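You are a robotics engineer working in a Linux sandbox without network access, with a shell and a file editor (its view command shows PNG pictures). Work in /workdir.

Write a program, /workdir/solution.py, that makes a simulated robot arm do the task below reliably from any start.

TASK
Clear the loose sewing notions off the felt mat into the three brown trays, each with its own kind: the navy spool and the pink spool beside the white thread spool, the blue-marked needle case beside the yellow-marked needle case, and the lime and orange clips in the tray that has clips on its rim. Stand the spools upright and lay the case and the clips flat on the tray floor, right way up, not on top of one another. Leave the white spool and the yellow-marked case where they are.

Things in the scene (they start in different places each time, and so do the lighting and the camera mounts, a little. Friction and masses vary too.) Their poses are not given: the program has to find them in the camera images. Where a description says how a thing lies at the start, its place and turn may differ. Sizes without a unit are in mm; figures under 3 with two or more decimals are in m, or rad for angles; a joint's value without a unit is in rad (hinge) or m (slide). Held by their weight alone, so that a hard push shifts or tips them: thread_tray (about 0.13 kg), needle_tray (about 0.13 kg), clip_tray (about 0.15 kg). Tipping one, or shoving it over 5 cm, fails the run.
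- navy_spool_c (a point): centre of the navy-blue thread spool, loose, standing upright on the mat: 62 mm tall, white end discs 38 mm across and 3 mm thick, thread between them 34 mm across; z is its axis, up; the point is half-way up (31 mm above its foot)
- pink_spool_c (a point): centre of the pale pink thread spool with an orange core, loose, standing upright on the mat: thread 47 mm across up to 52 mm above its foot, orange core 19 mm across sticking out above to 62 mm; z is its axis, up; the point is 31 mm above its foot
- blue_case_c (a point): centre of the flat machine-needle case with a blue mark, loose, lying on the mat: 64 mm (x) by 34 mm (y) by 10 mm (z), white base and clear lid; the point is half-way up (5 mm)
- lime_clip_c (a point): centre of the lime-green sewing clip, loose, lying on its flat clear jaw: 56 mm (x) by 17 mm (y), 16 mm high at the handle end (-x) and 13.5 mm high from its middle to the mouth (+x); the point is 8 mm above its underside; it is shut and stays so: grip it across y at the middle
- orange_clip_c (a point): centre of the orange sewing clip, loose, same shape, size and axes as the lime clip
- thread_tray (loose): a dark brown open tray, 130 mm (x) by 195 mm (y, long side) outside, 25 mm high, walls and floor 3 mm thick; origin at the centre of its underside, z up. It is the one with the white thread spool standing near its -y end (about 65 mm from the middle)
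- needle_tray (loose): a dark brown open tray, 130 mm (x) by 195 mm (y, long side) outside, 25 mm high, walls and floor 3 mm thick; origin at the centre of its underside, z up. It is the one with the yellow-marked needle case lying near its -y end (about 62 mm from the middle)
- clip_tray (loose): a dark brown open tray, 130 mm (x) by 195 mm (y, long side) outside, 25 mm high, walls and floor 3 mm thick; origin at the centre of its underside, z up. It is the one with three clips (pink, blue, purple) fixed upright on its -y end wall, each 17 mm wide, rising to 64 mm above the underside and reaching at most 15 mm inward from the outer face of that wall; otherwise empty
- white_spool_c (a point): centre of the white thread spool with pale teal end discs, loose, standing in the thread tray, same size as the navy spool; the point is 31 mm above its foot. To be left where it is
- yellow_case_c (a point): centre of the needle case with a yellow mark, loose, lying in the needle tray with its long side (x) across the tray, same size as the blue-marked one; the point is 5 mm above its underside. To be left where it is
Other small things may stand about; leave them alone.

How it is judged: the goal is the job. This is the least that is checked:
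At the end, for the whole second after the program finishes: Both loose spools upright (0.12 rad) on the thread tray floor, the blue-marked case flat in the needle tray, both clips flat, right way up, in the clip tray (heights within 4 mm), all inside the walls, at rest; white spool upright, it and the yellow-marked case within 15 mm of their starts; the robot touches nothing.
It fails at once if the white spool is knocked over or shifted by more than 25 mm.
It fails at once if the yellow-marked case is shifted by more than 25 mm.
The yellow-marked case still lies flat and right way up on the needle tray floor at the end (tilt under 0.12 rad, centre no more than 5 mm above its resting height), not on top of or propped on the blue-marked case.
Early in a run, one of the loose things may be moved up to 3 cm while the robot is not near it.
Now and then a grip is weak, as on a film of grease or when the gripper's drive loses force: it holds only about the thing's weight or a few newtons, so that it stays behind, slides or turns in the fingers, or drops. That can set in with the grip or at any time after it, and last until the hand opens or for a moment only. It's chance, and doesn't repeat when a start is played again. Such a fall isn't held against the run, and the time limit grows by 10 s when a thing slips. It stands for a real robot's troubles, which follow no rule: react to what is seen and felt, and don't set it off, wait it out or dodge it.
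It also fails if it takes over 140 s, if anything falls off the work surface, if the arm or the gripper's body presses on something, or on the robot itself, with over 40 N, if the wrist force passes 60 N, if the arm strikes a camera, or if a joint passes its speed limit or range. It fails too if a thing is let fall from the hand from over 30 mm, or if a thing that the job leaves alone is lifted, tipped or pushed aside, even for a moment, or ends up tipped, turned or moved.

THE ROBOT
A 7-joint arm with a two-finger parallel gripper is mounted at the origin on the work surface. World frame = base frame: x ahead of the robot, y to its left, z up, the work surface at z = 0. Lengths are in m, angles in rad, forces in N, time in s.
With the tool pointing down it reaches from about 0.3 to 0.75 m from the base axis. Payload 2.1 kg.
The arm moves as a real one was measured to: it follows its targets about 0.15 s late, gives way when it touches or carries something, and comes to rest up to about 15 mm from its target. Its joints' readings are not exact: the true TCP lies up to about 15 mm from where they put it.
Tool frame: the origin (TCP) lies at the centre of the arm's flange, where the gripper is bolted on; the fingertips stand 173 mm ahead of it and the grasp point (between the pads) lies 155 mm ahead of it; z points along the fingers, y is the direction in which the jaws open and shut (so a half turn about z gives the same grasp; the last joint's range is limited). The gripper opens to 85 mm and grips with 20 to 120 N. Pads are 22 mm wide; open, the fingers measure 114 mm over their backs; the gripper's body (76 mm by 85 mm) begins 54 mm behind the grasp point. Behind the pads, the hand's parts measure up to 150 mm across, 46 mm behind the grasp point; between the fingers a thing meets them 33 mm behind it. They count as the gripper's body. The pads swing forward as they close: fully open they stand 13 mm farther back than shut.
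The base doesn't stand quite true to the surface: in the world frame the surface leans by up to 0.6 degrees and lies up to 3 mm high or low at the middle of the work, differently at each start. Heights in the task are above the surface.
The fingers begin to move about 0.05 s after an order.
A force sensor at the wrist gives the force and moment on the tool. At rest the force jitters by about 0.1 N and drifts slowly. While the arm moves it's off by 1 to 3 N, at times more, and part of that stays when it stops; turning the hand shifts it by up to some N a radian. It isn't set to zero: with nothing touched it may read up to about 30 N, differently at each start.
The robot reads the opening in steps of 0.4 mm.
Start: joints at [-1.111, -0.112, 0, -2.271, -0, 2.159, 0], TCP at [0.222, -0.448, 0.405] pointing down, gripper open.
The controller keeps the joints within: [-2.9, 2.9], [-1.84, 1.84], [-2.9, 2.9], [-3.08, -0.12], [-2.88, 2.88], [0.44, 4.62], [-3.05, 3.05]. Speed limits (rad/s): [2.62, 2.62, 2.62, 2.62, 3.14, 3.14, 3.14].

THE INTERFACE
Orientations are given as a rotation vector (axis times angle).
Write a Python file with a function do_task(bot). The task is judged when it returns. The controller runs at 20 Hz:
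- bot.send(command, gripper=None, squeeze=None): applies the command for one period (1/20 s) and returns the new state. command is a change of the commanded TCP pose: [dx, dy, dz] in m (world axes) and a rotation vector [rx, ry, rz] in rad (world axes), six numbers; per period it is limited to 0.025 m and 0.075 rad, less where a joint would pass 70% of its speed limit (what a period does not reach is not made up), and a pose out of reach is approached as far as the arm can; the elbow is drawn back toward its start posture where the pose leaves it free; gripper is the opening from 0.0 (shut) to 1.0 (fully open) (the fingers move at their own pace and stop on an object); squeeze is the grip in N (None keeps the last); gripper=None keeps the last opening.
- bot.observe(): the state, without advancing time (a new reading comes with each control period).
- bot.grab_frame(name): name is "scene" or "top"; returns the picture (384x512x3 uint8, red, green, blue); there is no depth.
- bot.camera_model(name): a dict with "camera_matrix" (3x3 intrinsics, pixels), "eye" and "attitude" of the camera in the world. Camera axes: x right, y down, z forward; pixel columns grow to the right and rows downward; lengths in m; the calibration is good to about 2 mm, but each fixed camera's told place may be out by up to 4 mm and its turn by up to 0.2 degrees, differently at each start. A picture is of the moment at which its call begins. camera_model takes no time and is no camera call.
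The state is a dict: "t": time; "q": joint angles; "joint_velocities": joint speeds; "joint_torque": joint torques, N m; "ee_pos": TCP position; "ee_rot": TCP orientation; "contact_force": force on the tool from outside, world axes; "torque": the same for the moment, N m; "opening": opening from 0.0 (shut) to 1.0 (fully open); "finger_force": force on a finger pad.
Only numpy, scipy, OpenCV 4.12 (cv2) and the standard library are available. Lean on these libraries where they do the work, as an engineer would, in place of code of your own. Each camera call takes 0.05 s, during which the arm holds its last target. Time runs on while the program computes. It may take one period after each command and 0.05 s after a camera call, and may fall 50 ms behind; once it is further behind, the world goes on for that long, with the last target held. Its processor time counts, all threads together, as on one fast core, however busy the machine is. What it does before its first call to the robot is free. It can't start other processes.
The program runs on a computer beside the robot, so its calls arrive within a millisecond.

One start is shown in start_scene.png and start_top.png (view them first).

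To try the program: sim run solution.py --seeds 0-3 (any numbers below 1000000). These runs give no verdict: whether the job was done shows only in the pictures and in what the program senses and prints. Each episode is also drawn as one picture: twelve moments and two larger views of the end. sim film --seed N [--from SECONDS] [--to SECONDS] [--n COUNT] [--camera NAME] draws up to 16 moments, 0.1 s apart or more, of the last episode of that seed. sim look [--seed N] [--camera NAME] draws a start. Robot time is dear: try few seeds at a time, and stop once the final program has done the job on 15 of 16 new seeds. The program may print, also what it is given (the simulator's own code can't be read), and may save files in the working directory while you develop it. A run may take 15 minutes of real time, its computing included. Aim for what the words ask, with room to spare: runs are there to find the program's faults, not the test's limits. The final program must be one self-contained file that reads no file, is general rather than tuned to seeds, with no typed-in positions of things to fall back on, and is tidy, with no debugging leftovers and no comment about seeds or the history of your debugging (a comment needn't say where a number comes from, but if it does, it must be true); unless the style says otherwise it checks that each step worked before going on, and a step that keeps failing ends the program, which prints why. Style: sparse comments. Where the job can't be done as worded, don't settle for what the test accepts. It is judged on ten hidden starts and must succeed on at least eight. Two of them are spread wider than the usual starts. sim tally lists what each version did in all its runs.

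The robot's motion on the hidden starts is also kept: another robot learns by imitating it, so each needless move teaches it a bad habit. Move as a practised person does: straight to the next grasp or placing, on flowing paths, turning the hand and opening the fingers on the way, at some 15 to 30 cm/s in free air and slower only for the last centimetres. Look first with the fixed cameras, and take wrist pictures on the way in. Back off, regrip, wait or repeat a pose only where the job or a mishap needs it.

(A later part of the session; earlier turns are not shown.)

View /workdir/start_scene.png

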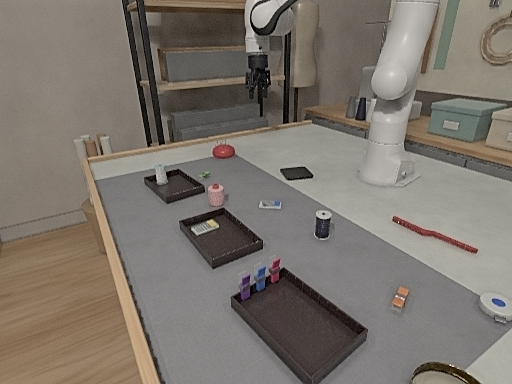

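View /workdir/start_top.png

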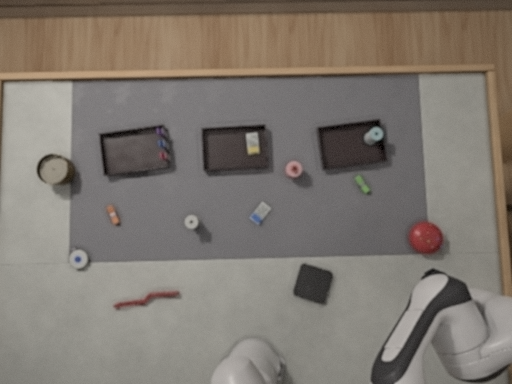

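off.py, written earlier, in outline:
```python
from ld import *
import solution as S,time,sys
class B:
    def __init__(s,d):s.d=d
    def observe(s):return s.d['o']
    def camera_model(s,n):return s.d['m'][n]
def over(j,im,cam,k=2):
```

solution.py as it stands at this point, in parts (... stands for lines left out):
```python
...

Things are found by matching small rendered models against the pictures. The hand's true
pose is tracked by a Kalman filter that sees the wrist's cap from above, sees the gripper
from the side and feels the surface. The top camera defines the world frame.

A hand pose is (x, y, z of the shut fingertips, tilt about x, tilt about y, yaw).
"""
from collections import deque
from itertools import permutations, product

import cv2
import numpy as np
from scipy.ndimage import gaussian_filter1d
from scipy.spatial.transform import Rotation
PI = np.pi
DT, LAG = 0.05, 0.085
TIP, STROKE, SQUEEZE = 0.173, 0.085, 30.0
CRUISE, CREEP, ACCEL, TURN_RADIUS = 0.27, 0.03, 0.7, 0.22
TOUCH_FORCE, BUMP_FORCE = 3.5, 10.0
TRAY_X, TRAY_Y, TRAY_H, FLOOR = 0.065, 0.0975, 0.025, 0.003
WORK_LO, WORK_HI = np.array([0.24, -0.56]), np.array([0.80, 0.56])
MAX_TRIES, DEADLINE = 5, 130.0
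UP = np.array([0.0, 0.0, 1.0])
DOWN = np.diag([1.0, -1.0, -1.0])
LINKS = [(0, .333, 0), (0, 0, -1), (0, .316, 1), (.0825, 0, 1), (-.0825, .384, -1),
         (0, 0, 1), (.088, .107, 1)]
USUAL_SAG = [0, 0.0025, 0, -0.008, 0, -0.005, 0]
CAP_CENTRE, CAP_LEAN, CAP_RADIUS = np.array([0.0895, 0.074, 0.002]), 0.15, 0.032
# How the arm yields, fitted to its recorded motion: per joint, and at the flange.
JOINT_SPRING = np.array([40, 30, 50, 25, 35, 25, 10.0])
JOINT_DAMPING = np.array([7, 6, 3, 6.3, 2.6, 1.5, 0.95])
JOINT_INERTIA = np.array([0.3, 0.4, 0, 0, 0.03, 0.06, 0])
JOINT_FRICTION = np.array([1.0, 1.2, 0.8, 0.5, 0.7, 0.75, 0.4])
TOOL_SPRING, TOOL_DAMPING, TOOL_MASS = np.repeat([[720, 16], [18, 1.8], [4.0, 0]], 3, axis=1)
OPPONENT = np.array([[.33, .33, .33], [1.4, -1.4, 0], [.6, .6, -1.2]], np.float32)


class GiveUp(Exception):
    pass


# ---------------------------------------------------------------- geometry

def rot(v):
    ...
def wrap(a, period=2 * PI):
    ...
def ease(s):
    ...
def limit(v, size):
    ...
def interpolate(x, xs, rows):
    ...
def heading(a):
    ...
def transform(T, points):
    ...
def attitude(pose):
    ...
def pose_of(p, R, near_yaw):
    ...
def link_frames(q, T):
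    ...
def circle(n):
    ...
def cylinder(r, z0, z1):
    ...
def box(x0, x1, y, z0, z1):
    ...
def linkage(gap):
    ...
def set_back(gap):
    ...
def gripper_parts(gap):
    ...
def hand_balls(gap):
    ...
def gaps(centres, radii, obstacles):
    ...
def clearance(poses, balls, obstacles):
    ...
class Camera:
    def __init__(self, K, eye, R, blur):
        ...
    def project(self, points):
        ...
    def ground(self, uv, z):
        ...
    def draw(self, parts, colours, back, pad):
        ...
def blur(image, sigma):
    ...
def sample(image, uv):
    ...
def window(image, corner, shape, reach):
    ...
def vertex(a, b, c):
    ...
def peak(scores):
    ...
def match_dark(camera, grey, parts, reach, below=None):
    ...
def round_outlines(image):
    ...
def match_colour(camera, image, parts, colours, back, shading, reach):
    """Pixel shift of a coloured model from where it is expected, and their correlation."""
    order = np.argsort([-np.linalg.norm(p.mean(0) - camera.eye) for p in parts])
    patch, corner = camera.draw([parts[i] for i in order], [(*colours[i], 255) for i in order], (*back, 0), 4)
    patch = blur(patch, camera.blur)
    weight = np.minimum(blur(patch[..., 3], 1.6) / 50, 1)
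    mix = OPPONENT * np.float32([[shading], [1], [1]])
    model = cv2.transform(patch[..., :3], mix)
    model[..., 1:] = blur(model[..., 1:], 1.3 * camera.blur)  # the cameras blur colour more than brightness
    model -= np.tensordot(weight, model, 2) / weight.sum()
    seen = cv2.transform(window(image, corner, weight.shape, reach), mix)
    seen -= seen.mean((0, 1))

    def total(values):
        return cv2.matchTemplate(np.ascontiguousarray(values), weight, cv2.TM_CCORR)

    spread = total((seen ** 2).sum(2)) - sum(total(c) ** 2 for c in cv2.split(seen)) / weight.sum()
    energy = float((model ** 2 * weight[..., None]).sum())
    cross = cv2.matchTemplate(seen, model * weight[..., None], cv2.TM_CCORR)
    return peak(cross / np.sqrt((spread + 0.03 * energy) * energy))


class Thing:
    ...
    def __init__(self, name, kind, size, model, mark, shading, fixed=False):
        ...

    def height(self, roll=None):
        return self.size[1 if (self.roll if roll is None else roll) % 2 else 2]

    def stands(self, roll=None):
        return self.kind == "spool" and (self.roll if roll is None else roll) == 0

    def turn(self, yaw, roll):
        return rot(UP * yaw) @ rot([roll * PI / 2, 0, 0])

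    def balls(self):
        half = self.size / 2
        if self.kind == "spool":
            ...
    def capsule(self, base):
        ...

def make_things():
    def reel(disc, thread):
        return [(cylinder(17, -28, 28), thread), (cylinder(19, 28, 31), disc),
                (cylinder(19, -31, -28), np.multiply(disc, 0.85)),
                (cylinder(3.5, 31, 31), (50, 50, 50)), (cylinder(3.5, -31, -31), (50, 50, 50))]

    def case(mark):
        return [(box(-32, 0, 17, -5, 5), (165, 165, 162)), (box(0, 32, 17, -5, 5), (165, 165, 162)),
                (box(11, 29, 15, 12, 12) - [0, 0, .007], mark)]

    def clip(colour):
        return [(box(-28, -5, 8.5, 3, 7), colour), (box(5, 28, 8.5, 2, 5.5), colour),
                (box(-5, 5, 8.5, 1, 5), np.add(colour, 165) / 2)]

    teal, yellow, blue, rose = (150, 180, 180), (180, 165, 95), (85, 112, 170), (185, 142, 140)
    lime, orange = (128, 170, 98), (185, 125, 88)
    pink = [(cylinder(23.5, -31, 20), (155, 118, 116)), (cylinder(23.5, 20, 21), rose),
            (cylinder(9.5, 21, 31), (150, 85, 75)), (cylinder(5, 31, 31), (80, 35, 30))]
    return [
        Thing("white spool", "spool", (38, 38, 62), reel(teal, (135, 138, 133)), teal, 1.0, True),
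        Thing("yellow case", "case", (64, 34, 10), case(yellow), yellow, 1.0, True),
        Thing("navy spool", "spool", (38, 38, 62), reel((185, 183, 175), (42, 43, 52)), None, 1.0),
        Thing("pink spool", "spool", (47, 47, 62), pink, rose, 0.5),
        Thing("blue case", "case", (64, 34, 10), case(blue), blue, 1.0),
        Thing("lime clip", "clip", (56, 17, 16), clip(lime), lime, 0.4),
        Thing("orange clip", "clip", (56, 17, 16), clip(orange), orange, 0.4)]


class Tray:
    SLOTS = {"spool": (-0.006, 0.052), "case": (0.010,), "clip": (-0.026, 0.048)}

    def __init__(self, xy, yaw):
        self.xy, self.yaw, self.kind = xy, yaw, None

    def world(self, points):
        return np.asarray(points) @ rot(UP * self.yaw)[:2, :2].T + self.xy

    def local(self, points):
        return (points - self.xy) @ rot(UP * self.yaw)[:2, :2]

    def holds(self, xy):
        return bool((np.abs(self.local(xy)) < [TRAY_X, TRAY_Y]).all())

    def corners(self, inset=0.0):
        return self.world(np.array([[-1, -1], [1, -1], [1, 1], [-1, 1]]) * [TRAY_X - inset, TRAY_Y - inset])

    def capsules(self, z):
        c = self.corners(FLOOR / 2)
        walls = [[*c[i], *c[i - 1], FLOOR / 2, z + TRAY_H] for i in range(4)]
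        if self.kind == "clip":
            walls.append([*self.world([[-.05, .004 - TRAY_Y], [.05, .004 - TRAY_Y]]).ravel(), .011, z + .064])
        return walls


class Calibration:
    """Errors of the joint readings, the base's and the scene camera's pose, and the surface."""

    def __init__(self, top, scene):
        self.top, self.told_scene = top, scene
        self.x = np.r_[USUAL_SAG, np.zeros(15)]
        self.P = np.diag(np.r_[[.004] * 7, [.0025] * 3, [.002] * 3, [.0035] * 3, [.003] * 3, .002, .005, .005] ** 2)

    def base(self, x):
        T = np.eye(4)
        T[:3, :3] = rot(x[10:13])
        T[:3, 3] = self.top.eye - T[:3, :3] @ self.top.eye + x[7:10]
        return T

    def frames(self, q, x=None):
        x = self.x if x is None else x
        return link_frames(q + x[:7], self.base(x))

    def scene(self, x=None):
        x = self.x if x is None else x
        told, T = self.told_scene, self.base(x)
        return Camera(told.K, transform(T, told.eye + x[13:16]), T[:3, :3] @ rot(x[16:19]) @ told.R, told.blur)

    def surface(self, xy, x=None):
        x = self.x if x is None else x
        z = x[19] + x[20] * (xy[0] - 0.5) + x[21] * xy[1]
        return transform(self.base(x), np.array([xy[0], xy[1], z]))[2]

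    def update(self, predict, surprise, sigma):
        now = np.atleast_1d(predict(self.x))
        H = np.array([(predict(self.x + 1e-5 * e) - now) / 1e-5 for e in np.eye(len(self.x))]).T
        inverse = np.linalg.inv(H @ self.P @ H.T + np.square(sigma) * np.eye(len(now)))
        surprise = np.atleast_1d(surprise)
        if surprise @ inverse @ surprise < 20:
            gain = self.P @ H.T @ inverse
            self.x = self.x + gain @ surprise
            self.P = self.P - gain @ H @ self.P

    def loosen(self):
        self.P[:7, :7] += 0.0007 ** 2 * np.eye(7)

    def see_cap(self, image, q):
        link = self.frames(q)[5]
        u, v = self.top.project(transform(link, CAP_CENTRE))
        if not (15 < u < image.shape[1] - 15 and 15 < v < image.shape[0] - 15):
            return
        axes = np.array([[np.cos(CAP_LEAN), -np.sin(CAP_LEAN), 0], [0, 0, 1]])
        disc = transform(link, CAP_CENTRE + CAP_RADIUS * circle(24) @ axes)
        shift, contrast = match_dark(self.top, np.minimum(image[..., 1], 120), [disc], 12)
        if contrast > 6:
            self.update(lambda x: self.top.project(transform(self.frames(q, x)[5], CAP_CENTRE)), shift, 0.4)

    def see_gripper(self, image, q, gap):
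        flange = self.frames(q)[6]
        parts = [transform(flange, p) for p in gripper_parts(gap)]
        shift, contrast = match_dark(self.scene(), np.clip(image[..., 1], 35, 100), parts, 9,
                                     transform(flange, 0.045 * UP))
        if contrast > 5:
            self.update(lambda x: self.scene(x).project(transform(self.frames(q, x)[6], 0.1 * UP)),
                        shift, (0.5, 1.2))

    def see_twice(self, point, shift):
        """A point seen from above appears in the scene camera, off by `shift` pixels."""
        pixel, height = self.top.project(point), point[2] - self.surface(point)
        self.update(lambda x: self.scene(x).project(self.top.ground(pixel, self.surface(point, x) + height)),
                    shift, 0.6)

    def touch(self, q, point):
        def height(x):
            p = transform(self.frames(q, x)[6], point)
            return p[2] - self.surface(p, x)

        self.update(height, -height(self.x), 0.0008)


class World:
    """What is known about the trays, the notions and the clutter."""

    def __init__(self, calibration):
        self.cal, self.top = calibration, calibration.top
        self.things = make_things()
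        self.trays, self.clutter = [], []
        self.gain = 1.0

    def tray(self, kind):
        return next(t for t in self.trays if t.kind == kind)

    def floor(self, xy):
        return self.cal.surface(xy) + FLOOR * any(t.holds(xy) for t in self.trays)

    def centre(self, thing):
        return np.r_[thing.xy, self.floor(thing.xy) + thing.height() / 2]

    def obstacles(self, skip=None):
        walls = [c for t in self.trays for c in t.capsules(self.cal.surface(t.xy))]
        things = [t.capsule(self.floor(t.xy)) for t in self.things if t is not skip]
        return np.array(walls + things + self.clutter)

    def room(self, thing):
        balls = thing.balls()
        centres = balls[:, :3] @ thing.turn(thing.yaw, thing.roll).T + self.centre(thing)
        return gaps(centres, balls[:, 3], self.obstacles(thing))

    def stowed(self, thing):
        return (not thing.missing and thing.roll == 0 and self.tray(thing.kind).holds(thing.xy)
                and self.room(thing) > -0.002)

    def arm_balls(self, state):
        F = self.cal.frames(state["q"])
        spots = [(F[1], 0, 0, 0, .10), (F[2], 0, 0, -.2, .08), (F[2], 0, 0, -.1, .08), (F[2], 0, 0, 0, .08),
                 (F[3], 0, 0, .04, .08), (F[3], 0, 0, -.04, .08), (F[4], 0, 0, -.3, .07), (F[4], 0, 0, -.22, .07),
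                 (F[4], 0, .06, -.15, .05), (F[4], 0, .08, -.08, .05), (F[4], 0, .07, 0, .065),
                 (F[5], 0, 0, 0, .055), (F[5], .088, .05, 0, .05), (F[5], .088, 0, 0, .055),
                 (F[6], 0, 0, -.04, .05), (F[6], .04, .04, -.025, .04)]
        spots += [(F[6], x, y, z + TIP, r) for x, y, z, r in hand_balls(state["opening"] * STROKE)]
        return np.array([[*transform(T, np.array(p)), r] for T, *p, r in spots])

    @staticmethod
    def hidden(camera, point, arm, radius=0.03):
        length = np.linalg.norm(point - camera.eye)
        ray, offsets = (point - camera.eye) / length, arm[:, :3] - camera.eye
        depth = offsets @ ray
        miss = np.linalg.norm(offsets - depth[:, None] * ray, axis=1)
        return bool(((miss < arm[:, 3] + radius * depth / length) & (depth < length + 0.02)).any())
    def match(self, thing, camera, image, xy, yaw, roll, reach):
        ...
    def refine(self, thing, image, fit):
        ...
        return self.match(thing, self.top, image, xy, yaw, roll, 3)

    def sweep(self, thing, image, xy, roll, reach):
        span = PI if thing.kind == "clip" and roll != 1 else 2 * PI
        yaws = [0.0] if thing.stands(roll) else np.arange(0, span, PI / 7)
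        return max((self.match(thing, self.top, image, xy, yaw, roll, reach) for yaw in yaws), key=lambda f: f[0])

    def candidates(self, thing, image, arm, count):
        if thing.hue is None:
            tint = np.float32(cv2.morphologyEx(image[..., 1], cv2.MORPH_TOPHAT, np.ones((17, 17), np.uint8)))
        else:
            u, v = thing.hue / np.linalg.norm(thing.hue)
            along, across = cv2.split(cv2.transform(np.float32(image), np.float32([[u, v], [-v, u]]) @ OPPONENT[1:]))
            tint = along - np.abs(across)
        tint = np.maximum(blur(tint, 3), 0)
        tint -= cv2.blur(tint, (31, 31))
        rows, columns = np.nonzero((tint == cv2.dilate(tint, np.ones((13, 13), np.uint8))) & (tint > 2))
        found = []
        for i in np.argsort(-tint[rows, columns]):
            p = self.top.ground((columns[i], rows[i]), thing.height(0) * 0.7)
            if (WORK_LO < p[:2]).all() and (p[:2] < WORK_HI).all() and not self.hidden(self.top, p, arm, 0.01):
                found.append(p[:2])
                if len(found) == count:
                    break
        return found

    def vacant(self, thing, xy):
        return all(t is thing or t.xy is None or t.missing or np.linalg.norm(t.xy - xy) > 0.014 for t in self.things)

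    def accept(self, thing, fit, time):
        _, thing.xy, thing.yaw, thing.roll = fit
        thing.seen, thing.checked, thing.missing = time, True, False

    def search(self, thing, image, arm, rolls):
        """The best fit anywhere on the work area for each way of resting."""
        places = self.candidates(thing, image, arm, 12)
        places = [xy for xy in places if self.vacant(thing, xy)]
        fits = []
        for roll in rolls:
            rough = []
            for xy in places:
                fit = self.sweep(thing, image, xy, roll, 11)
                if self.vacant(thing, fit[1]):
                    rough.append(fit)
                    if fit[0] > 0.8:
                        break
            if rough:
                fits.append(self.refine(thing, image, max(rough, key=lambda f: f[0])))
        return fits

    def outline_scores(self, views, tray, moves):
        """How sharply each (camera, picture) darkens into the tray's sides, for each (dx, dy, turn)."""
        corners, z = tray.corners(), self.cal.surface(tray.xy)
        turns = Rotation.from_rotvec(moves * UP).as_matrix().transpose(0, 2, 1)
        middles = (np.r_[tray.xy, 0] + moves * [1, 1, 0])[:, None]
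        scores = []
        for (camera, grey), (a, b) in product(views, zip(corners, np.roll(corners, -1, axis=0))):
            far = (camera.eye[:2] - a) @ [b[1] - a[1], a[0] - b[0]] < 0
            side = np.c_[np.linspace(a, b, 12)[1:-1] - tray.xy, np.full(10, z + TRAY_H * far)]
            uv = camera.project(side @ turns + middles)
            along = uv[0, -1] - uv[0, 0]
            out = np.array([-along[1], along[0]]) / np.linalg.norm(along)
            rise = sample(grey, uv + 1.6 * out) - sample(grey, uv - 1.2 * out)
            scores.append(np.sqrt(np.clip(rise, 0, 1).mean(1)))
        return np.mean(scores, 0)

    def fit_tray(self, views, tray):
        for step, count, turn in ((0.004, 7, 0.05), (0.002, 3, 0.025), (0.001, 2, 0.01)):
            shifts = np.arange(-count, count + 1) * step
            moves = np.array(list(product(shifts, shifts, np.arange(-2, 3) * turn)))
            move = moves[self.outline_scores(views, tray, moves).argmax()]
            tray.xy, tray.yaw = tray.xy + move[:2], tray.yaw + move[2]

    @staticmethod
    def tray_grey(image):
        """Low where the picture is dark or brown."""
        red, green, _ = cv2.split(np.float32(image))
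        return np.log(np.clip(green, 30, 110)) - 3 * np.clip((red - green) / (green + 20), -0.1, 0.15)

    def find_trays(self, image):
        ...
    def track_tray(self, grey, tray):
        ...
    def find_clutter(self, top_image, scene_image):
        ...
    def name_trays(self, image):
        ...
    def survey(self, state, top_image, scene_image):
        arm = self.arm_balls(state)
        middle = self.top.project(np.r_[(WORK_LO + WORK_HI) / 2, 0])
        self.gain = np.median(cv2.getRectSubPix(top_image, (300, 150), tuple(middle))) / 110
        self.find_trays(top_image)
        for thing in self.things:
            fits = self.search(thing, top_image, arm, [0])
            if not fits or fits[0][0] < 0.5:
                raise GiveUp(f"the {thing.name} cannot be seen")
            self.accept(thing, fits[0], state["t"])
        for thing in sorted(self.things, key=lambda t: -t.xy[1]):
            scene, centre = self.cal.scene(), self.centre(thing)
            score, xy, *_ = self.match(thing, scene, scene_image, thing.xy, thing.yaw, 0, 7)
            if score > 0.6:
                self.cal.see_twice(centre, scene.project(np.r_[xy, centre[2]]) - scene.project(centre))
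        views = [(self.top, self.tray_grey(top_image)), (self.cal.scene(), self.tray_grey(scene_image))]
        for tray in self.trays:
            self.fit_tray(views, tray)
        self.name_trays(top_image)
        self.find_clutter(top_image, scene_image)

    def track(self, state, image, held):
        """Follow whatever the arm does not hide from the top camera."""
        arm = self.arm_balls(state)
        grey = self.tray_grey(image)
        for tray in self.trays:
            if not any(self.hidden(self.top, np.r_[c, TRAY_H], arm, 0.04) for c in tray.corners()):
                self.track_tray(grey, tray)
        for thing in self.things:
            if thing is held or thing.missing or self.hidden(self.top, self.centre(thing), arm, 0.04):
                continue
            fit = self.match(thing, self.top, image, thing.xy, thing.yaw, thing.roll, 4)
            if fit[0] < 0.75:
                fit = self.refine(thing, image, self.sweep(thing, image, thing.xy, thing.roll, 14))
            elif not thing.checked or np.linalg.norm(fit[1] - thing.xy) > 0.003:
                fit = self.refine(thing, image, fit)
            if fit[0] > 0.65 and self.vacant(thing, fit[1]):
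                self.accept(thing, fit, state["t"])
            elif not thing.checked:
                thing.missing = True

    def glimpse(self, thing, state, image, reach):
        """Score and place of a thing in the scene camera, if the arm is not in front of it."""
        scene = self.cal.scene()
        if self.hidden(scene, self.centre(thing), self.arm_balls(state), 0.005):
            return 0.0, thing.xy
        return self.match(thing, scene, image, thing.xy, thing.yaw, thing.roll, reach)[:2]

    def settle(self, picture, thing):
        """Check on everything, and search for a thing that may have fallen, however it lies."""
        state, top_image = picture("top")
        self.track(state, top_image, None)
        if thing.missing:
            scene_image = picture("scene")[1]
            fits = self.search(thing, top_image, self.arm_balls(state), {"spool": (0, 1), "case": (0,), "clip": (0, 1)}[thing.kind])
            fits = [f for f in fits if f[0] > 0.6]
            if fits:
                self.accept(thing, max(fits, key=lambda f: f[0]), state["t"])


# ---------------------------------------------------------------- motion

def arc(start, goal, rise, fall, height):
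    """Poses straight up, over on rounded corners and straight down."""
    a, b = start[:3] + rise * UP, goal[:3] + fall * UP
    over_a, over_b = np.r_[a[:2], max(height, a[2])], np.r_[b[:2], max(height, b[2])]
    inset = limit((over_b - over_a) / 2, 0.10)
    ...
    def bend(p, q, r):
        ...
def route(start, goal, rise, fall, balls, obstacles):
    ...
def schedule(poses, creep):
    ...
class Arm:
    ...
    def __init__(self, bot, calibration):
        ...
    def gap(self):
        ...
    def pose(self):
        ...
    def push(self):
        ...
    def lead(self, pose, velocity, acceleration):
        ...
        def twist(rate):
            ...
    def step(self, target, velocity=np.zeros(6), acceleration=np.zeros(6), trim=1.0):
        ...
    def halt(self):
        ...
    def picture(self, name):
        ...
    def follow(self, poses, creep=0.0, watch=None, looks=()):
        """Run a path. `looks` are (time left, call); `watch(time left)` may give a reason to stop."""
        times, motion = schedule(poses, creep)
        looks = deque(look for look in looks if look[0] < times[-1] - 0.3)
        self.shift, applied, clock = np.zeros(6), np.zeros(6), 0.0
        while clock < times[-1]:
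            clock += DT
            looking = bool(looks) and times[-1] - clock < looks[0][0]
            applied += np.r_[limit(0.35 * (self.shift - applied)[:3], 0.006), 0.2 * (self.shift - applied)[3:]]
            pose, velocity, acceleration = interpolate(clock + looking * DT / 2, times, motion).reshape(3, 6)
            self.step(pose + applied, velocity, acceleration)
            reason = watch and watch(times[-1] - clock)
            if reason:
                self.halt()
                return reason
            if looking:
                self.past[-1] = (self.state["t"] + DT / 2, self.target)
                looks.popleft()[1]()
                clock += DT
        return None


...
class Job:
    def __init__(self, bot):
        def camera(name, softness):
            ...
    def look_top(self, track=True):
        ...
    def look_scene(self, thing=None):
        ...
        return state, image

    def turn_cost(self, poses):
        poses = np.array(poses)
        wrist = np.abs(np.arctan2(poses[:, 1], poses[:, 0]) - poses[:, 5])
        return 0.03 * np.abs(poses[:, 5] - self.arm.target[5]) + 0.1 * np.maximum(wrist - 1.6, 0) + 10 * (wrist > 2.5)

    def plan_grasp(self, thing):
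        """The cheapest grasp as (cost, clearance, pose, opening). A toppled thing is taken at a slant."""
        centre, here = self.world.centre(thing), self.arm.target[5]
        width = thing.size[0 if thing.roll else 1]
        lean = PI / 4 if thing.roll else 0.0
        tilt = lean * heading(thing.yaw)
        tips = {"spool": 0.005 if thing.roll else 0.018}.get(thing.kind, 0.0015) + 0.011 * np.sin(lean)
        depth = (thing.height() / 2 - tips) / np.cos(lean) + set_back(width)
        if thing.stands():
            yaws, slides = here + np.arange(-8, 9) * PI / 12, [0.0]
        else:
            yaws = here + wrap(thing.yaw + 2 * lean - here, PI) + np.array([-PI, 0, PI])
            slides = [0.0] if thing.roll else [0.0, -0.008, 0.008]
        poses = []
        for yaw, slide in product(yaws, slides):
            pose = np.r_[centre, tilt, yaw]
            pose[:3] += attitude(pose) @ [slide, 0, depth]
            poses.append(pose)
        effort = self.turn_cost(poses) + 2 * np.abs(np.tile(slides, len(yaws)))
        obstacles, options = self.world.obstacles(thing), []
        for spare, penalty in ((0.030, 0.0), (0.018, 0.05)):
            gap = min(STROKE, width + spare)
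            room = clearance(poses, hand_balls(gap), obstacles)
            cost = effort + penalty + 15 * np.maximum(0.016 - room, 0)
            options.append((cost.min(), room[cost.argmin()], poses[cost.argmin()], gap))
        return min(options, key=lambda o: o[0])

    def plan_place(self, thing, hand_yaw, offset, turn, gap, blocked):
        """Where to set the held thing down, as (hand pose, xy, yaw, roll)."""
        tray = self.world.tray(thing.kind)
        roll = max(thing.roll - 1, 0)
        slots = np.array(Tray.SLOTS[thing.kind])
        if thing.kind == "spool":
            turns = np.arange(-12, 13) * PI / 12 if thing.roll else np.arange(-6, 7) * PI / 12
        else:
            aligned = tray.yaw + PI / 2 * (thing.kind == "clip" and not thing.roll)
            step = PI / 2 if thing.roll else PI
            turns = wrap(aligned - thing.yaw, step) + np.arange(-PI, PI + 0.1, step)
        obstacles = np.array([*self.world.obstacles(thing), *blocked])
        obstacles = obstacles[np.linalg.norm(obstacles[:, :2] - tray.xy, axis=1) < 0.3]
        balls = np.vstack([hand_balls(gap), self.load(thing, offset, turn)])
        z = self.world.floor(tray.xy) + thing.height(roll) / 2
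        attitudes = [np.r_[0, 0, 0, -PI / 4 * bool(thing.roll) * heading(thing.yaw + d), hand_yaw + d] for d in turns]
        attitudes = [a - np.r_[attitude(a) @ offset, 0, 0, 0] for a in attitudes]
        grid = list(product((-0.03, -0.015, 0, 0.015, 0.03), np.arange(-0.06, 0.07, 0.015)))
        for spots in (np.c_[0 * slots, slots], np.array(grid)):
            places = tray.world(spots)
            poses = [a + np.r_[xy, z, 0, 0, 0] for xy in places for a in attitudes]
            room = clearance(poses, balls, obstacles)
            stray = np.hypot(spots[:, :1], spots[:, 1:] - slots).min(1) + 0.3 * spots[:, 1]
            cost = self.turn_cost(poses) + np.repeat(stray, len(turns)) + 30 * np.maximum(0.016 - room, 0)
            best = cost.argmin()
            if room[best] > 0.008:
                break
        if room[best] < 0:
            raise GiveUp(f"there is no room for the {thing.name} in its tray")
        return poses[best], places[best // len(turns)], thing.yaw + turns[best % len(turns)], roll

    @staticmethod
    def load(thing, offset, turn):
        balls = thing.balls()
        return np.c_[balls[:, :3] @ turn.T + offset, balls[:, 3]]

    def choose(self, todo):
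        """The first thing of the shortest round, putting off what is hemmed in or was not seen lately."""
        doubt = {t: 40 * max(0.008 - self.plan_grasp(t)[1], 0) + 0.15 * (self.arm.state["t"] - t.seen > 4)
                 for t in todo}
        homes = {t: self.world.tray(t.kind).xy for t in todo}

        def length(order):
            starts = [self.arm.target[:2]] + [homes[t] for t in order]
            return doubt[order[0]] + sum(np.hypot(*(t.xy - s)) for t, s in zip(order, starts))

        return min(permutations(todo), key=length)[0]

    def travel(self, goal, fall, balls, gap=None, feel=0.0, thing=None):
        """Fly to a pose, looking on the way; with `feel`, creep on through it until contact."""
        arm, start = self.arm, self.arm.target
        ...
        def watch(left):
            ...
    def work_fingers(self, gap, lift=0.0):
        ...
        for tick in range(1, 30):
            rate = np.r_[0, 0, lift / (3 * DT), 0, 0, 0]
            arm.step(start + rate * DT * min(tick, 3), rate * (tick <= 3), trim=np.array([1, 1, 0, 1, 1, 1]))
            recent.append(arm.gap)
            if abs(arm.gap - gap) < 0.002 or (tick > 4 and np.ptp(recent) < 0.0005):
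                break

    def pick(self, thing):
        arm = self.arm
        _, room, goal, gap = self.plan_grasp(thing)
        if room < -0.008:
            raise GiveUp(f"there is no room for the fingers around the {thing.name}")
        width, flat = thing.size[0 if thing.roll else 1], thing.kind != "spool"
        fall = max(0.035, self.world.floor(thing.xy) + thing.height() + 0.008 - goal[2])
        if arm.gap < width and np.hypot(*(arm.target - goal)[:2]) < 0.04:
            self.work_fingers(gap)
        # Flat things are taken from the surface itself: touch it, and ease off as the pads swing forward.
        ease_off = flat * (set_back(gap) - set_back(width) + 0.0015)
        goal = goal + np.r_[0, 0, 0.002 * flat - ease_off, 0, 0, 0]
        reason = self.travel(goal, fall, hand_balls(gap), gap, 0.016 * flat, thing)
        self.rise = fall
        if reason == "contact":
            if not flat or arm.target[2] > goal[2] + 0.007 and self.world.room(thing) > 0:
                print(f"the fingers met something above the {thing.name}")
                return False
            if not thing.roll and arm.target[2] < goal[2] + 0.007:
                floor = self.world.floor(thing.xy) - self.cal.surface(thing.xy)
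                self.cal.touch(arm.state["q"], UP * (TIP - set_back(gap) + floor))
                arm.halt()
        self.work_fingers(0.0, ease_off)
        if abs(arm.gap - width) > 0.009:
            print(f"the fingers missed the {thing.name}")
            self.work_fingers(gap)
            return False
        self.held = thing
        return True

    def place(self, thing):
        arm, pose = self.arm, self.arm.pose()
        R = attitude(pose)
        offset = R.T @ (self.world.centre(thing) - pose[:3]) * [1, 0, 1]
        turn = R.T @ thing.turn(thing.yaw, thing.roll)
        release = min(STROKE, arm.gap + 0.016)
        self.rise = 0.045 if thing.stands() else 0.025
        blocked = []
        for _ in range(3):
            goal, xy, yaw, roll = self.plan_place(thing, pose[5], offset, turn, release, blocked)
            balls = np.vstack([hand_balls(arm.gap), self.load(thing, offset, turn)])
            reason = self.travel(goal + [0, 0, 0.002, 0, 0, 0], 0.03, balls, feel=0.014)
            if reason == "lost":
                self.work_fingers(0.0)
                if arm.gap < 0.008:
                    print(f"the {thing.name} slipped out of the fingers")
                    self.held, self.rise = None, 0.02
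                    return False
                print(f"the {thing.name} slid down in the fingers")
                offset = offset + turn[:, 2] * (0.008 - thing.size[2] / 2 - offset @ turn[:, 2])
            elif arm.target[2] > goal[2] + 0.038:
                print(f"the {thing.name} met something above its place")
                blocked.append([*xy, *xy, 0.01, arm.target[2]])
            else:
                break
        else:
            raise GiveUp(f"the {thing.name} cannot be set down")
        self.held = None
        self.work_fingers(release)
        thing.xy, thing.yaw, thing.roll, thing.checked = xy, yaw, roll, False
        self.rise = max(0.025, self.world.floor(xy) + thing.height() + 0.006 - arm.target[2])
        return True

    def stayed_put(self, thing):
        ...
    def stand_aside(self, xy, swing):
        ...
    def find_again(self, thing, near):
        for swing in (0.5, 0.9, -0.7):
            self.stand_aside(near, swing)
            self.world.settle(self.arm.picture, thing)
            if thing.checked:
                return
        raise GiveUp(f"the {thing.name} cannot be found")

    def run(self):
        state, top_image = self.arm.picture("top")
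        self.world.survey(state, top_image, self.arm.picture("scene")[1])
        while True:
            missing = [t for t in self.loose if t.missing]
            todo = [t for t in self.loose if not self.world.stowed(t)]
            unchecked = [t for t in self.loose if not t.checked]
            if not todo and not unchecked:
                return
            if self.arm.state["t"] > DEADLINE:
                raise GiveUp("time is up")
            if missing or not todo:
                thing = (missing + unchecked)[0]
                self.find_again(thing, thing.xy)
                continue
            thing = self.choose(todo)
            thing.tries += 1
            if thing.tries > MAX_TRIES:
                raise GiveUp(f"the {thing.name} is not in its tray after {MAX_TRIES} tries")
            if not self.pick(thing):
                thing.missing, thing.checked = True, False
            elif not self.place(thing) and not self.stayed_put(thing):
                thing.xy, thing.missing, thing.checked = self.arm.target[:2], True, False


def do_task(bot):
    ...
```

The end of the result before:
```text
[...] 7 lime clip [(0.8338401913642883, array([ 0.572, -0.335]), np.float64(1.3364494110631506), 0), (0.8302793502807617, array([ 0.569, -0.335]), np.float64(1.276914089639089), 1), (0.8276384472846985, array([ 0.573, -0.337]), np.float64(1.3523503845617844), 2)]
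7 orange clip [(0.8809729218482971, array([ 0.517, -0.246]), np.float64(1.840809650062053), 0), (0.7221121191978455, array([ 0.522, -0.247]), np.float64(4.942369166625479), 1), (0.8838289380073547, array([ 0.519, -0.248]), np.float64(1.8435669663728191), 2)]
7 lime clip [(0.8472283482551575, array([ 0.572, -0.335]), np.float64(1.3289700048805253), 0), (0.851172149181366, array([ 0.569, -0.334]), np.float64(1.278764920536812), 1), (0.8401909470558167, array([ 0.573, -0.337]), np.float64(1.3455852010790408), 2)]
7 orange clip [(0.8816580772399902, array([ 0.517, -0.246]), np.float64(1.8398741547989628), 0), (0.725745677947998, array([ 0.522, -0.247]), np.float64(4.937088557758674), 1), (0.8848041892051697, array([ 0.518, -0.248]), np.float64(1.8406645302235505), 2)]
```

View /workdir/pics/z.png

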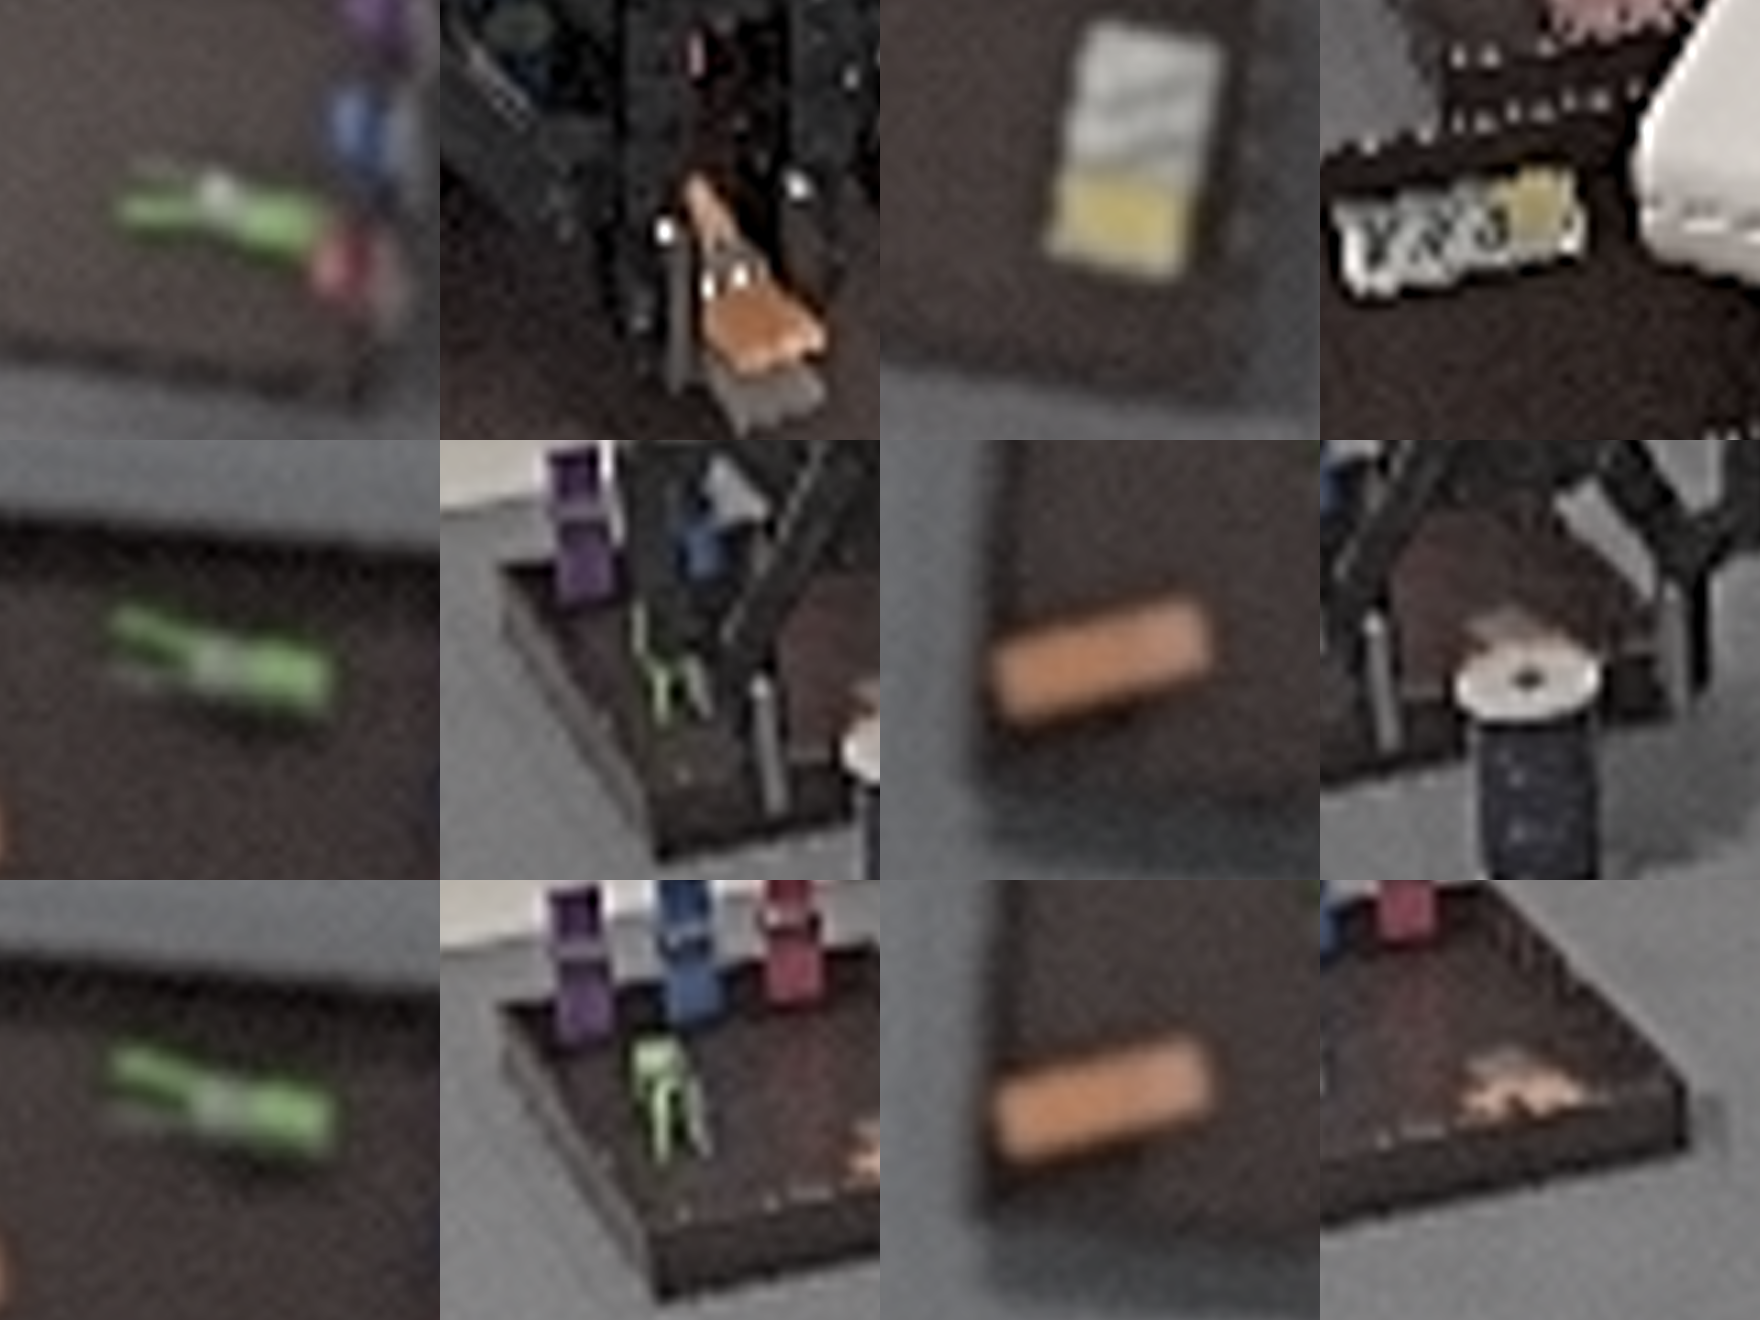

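```bash
cd /workdir; cat > p.py <<'E'
exec(open('p1.py').read())
rep("from collections import deque","from collections import deque, namedtuple")
rep("MAX_TRIES, DEADLINE = 5,","MAX_TRIES, DEADLINE = 7,")
rep("""class GiveUp(Exception):""","""Grasp = namedtuple("Grasp", "cost room pose gap width quarter")


class GiveUp(Exception):""")
rep("np.argsort([-np.linalg.norm(p.mean(0) - camera.eye) for p in parts])","np.argsort([p[:, 2].mean() - 0.05 * np.linalg.norm(p.mean(0) - camera.eye) for p in parts])")
a=s.index("    def case(mark)");b=s.index("    teal, yellow")
s=s[:a]+'''    def case(mark):
        return [(box(-32, 32, 17, -5, 5), (165, 165, 162)), (box(11, 29, 15, 5, 5), mark)]

    def clip(colour):
        spring = np.add(colour, 165) / 2
        handle = np.vstack([box(-28, -28, 8.5, 4, 8), box(-5, -5, 8.5, -1, 4)])
        sides = [(box(x0, x1, 0, z0, z1) + [0, y, 0], shade) for y in (-0.0085, 0.0085)
                 for x0, x1, z0, z1, shade in ((-5, 4, -6, 2, spring), (-28, -5, -8, -6, (115, 115, 112)))]
        return [(handle, colour), (box(5, 28, 8.5, -5, 5.5), colour), (box(-5, 5, 8.5, -2, 3), colour),
                (box(-5, 5, 8.5, 4, 5), spring), *sides]

'''+s[b:]
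rep("""    def turn(self, yaw, roll):""","""    def rolls(self):
        return (0, 1) if self.kind == "spool" else (0, 1, 2, 3)

    def turn(self, yaw, roll):""")
rep("""        span = PI if thing.kind == "clip" and roll != 1 else 2 * PI
""","""        span = PI if thing.kind == "clip" and roll % 2 == 0 else 2 * PI
""")
rep("""    def candidates(self, thing, image, arm, count):
        if thing.hue is None:""","""    def candidates(self, hue, image, arm, count):
        \"\"\"Places where the picture shows a spot of the hue, or a bright one if there is no hue.\"\"\"
        if hue is None:""")
rep("thing.hue / np.linalg.norm(thing.hue)","hue / np.linalg.norm(hue)")
rep("thing.height(0) * 0.7)","0.025)")
a=s.index("    def search(");b=s.index("    def outline_scores")
s=s[:a]+'''    def best_fit(self, thing, image, places, rolls, reach):
        """The best fit near any of the places, favouring the way the thing is thought to rest."""
        fits = [NO_FIT]
        for xy, roll in product(places, rolls):
            fit = self.sweep(thing, image, xy, roll, reach)
            if fit[0] > 0.4 and self.vacant(thing, fit[1]):
                fits.append(self.refine(thing, image, fit))
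            if roll == rolls[-1] and max(f[0] for f in fits) > 0.82:
                break
        return max(fits, key=lambda f: f[0] + 0.01 * (f[3] == thing.roll))

    def search(self, thing, image, arm, rolls):
        places = self.candidates(thing.hue, image, arm, 12 if thing.hue is None else 6)
        if thing.kind == "case" and len(rolls) > 1:
            places = places[:3] + self.candidates(None, image, arm, 12)
        return self.best_fit(thing, image, [xy for xy in places if self.vacant(thing, xy)], rolls, 12)

'''+s[b:]
rep("UP = np.array","NO_FIT = (0.0, None, 0.0, 0)\nUP = np.array")
rep("""            fits = self.search(thing, top_image, arm, [0])
            if not fits or fits[0][0] < 0.5:""","""            fit = self.search(thing, top_image, arm, [0])
            if fit[0] < 0.5:""")
rep("self.accept(thing, fits[0], state","self.accept(thing, fit, state")
a=s.index("            if fit[0] < 0.75:");b=s.index("    def glimpse")
s=s[:a]+'''            moved = np.linalg.norm(fit[1] - thing.xy)
            if not thing.checked and (fit[0] < 0.8 or moved > 0.009):
                fit = self.best_fit(thing, image, [thing.xy], thing.rolls(), 12)
            elif fit[0] < 0.72:
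                fit = self.best_fit(thing, image, [thing.xy], [thing.roll], 14)
            elif moved > 0.003 or not thing.checked:
                fit = self.refine(thing, image, fit)
            if fit[0] > 0.62:
                self.accept(thing, fit, state["t"])
            elif not thing.checked:
                thing.missing = True

'''+s[b:]
a=s.index("    def settle(");b=s.index("# ---------------------------------------------------------------- motion")
s=s[:a]+'''    def recover(self, thing, state, image):
        """Search for a thing that may have fallen, however it lies."""
        arm = self.arm_balls(state)
        score, xy, yaw, roll = self.search(thing, image, arm, thing.rolls())
        if score > 0.66 and not self.hidden(self.top, np.r_[xy, 0.02], arm):
            if thing.hue is None and roll and heading(yaw - PI / 2) @ (xy - thing.xy) < 0:
                yaw += PI  # both ends look alike: take it that the top fell outward
            self.accept(thing, (score, xy, yaw, roll), state["t"])


'''+s[b:]
rep("""            self.world.settle(self.arm.picture, thing)
""","""            state, image = self.look_top()
            if thing.missing:
                self.world.recover(thing, state, image)
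""")
rep("self.room(thing) > -0.002","self.room(thing) > 0")
a=s.index("    def plan_grasp");b=s.index("    @staticmethod\n    def load")
s=s[:a]+'''    def plan_grasp(self, thing):
        """The best grasp. A toppled thing is taken at a slant, to be turned by `quarter` on the way."""
        centre, here, obstacles = self.world.centre(thing), self.arm.target[5], self.world.obstacles(thing)
        spool, options = thing.kind == "spool", []
        for quarter in {0: (0,), 1: (1, 0), 2: (1, -1, 0), 3: (-1, 0)}[thing.roll]:
            endwise = bool(quarter or spool)
            width = thing.size[0 if endwise else 1 + thing.roll % 2]
            lean = quarter * PI / 4
            tips = (0.018 if thing.stands() else 0.005 if spool else 0.0015) + 0.011 * abs(np.sin(lean))
            depth = (thing.height() / 2 - tips) / np.cos(lean) + set_back(width)
            if thing.stands():
                yaws = here + np.arange(-8, 9) * PI / 12
            else:
                yaws = here + wrap(thing.yaw + endwise * PI / 2 - here, PI) + np.array([-PI, 0, PI])
            slides = [0.0] if endwise else [0.0, -0.008, 0.008, -0.016, 0.016]
            poses = []
            for yaw, slide in product(yaws, slides):
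                pose = np.r_[centre, lean * heading(thing.yaw), yaw]
                pose[:3] += attitude(pose) @ [slide, 0, depth]
                poses.append(pose)
            effort = self.turn_cost(poses) + 4 * np.abs(np.tile(slides, len(yaws)))
            effort += 0.25 * bool(thing.roll and not quarter)
            for spare, penalty in ((0.030, 0.0), (0.018, 0.05), (0.011, 0.13)):
                gap = min(STROKE, width + spare)
                room = clearance(poses, hand_balls(gap), obstacles)
                cost = effort + penalty + 15 * np.maximum(0.014 - room, 0) + 30 * np.maximum(0.003 - room, 0)
                best = cost.argmin()
                options.append(Grasp(cost[best], room[best], poses[best], gap, width, quarter))
                if room[best] > 0.014:
                    break
        return min(options, key=lambda grasp: grasp.cost)

    def tray_spots(self, thing):
        """Places in the thing's tray and their costs: first its slots, then anywhere."""
        tray, slots = self.world.tray(thing.kind), np.array(Tray.SLOTS[thing.kind])
        grid = np.array(list(product((-0.03, -0.015, 0, 0.015, 0.03), np.arange(-0.06, 0.07, 0.015))))
        return [(tray.world(spots), np.hypot(spots[:, :1], spots[:, 1:] - slots).min(1) + 0.3 * spots[:, 1])
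                for spots in (np.c_[0 * slots, slots], grid)]

    def open_spots(self, thing):
        """Places on the open surface, with room all around, and their costs."""
        grid = np.array(list(product(np.arange(0.38, 0.65, 0.02), np.arange(-0.4, 0.41, 0.02))))
        grid = np.array([xy for xy in grid if not any(t.holds(xy) for t in self.world.trays)])
        free = gaps(np.c_[grid, 0 * grid[:, 0]][:, None], 0.0, self.world.obstacles(thing))
        cost = np.linalg.norm(grid - thing.xy, axis=1) + 10 * np.maximum(0.085 - free, 0)
        best = cost.argsort()[:12]
        return [(grid[best], cost[best])]

    def plan_place(self, thing, quarter, hand_yaw, offset, balls, blocked):
        """Where to set the held thing down, as (hand pose, xy, yaw, roll)."""
        roll = (thing.roll - quarter) % 4
        if roll or thing.kind == "spool":
            turns = np.arange(-12, 13) * PI / 12
        else:
            aligned = self.world.tray(thing.kind).yaw + PI / 2 * (thing.kind == "clip")
            step = PI / 2 if quarter else PI
            turns = wrap(aligned - thing.yaw, step) + np.arange(-PI, PI + 0.1, step)
        obstacles = np.array([*self.world.obstacles(thing), *blocked])
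        attitudes = [np.r_[0, 0, 0, -quarter * PI / 4 * heading(thing.yaw + d), hand_yaw + d] for d in turns]
        attitudes = np.array([a - np.r_[attitude(a) @ offset, 0, 0, 0] for a in attitudes])
        for places, stray in self.open_spots(thing) if roll else self.tray_spots(thing):
            poses = np.vstack([attitudes + np.r_[xy, self.world.floor(xy) + thing.height(roll) / 2, 0, 0, 0]
                               for xy in places])
            room = clearance(poses, balls, obstacles)
            cost = self.turn_cost(poses) + np.repeat(stray, len(turns)) + 30 * np.maximum(0.016 - room, 0)
            best = cost.argmin()
            if room[best] > 0.008:
                break
        if room[best] < 0:
            raise GiveUp(f"there is no room to set the {thing.name} down")
        return poses[best], places[best // len(turns)], thing.yaw + turns[best % len(turns)], roll

'''+s[b:]
rep("self.plan_grasp(t)[1], 0)","self.plan_grasp(t).room, 0)")
rep("""        return 0.03 * np.abs(poses[:, 5] - self.arm.target[5]) + 0.1 * np.maximum(wrist - 1.6, 0) + 10 * (wrist > 2.5)
""","""        flange = poses[:, :2] + 0.3 * np.c_[poses[:, 4], -poses[:, 3]]
        stretch = np.maximum(np.linalg.norm(flange, axis=1) - 0.76, 0)
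        return (0.03 * np.abs(poses[:, 5] - self.arm.target[5]) + 0.1 * np.maximum(wrist - 1.6, 0)
                + 10 * (wrist > 2.5) + 5 * stretch * poses[:, 3:5].any(1))
""".replace("flange =","elbowroom =").replace("elbowroom","far_joint").replace("norm(flange","norm(far_joint"))
rep("""    def pick(self, thing):
        arm = self.arm
        _, room, goal, gap = self.plan_grasp(thing)
""","""    def pick(self, thing, grasp):
        arm = self.arm
        _, room, goal, gap, width, quarter = grasp
""")
rep("""        width, flat = thing.size[0 if thing.roll else 1], thing.kind != "spool"
""","""        flat = thing.kind != "spool"
""")
rep("if not thing.roll and arm.target[2] < goal[2] + 0.007:","if not quarter and arm.target[2] < goal[2] + 0.007:")
rep("def place(self, thing):","def place(self, thing, quarter):")
rep("release = min(STROKE, arm.gap + 0.016)","release = min(STROKE, arm.gap + (0.022 if thing.kind == \"spool\" else 0.016))")
rep("""            goal, xy, yaw, roll = self.plan_place(thing, pose[5], offset, turn, release, blocked)
            balls = np.vstack([hand_balls(arm.gap), self.load(thing, offset, turn)])
            reason = self.travel(goal + [0, 0, 0.002, 0, 0, 0], 0.03, balls, feel=0.014)
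""","""            load = thing.balls()
            load[:, :3] = load[:, :3] @ turn.T + offset
            balls = np.vstack([hand_balls(release), load])
            goal, xy, yaw, roll = self.plan_place(thing, quarter, pose[5], offset, balls, blocked)
            reason = self.travel(goal + [0, 0, 0.002, 0, 0, 0], 0.03, balls, feel=0.014)
""")
a=s.index("    @staticmethod\n    def load");b=s.index("    def choose")
s=s[:a]+s[b:]
rep("""        self.work_fingers(release)
""","""        self.let_go(release, thing.stands(roll))
""")
rep("    def pick(self",'''    def let_go(self, gap, sink):
        """Open the fingers. Around a spool they sink a little, so that its rim cannot stay on a pad."""
        for _ in range(3):
            self.work_fingers(gap, -0.004 * sink)
            if not sink or self.arm.state["finger_force"] < 0.15:
                return
            gap = min(STROKE, gap + 0.008)

    def pick(self''')
rep("""            if not self.pick(thing):
                thing.missing, thing.checked = True, False
            elif not self.place(thing) and""","""            grasp = self.plan_grasp(thing)
            if not self.pick(thing, grasp):
                thing.missing, thing.checked = True, False
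            elif not self.place(thing, grasp.quarter) and""")
rep("""            if reason:
                self.halt()
                return reason
""","""            if reason == "lost":
                for pace in np.linspace(0.8, 0, 5):
                    clock += pace * DT
                    pose, velocity, _ = interpolate(clock, times, motion).reshape(3, 6)
                    self.step(pose + applied, pace * velocity, -velocity / (5 * DT))
            elif reason:
                self.halt()
            if reason:
                return reason
""")
open('solution.py','w').write(s)
E
python3 p.py; grep -n "far_joint" solution.py; cat > a13.py <<'E'
from off import *
np.set_printoptions(precision=2)
def sc(w,th,im,xy):return np.array([w.refine(th,im,w.sweep(th,im,xy,r,8))[0] for r in th.rolls()])
M={}
for d in D:
    j=S.Job(B(d));w=j.world;w.survey(d['o'],d['top'][0],d['scene'][0])
    for th in w.things[2:]:M.setdefault(th.name,[]).append(sc(w,th,d['top'][0],th.xy))
for k,v in M.items():
    v=np.array(v);print(k,v[:,0],'\n  margin',v[:,0]-v[:,1:].max(1),v[:,1:].argmax(1)+1)
for k,t,i,xy in ((4,12.5,5,(.662,.158)),(7,38.5,5,(.572,-.335)),(7,46,5,(.572,-.335)),(7,8,6,(.517,-.246)),(7,46,6,(.517,-.246))):
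    d=pickle.load(open(sorted(glob.glob('d/r_*'))[k],'rb'));d['o']=d['shots'][0][1];j=S.Job(B(d));w=j.world;w.survey(d['o'],d['shots'][0][2],d['shots'][1][2])
    o,top=[(o,im) for n,o,im in d['shots'] if n=='top' and o['t']>t][0];print(k,w.things[i].name,sc(w,w.things[i],top,np.array(xy)))
E
python3 a13.py
```

```text
906:        far_joint = poses[:, :2] + 0.3 * np.c_[poses[:, 4], -poses[:, 3]]
907:        stretch = np.maximum(np.linalg.norm(far_joint, axis=1) - 0.76, 0)
navy spool [0.89 0.93 0.9  0.95 0.93 0.94 0.95 0.92 0.88 0.9  0.91 0.94 0.92 0.76] 
  margin [0.24 0.68 0.28 0.59 0.61 0.75 0.42 0.36 0.28 0.26 0.32 0.69 0.66 0.23] [1 1 1 1 1 1 1 1 1 1 1 1 1 1]
pink spool [0.93 0.93 0.94 0.91 0.91 0.88 0.95 0.9  0.95 0.87 0.92 0.68 0.94 0.94] 
  margin [0.17 0.19 0.15 0.2  0.19 0.21 0.22 0.17 0.16 0.18 0.18 0.11 0.19 0.18] [1 1 1 1 1 1 1 1 1 1 1 1 1 1]
blue case [0.92 0.92 0.93 0.94 0.92 0.91 0.93 0.94 0.94 0.92 0.91 0.91 0.86 0.88] 
  margin [0.29 0.3  0.33 0.37 0.33 0.32 0.39 0.35 0.38 0.39 0.33 0.24 0.09 0.27] [2 2 2 2 1 2 2 1 2 2 2 1 3 2]
lime clip [0.9  0.93 0.91 0.91 0.84 0.91 0.89 0.91 0.91 0.91 0.91 0.92 0.89 0.83] 
  margin [0.07 0.08 0.08 0.08 0.04 0.06 0.05 0.07 0.08 0.08 0.07 0.08 0.1  0.09] [2 2 2 2 1 2 3 2 2 3 2 2 2 2]
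orange clip [0.93 0.91 0.81 0.89 0.92 0.93 0.92 0.94 0.92 0.94 0.92 0.92 0.89 0.91] 
  margin [0.07 0.08 0.07 0.06 0.06 0.08 0.07 0.07 0.1  0.07 0.07 0.07 0.07 0.08] [2 2 2 2 2 2 2 2 2 2 2 2 2 2]
4 lime clip [0.74 0.79 0.69 0.75]
7 lime clip [0.83 0.82 0.77 0.89]
7 lime clip [0.84 0.82 0.78 0.89]
7 orange clip [0.87 0.84 0.93 0.84]
7 orange clip [0.87 0.85 0.93 0.84]
```

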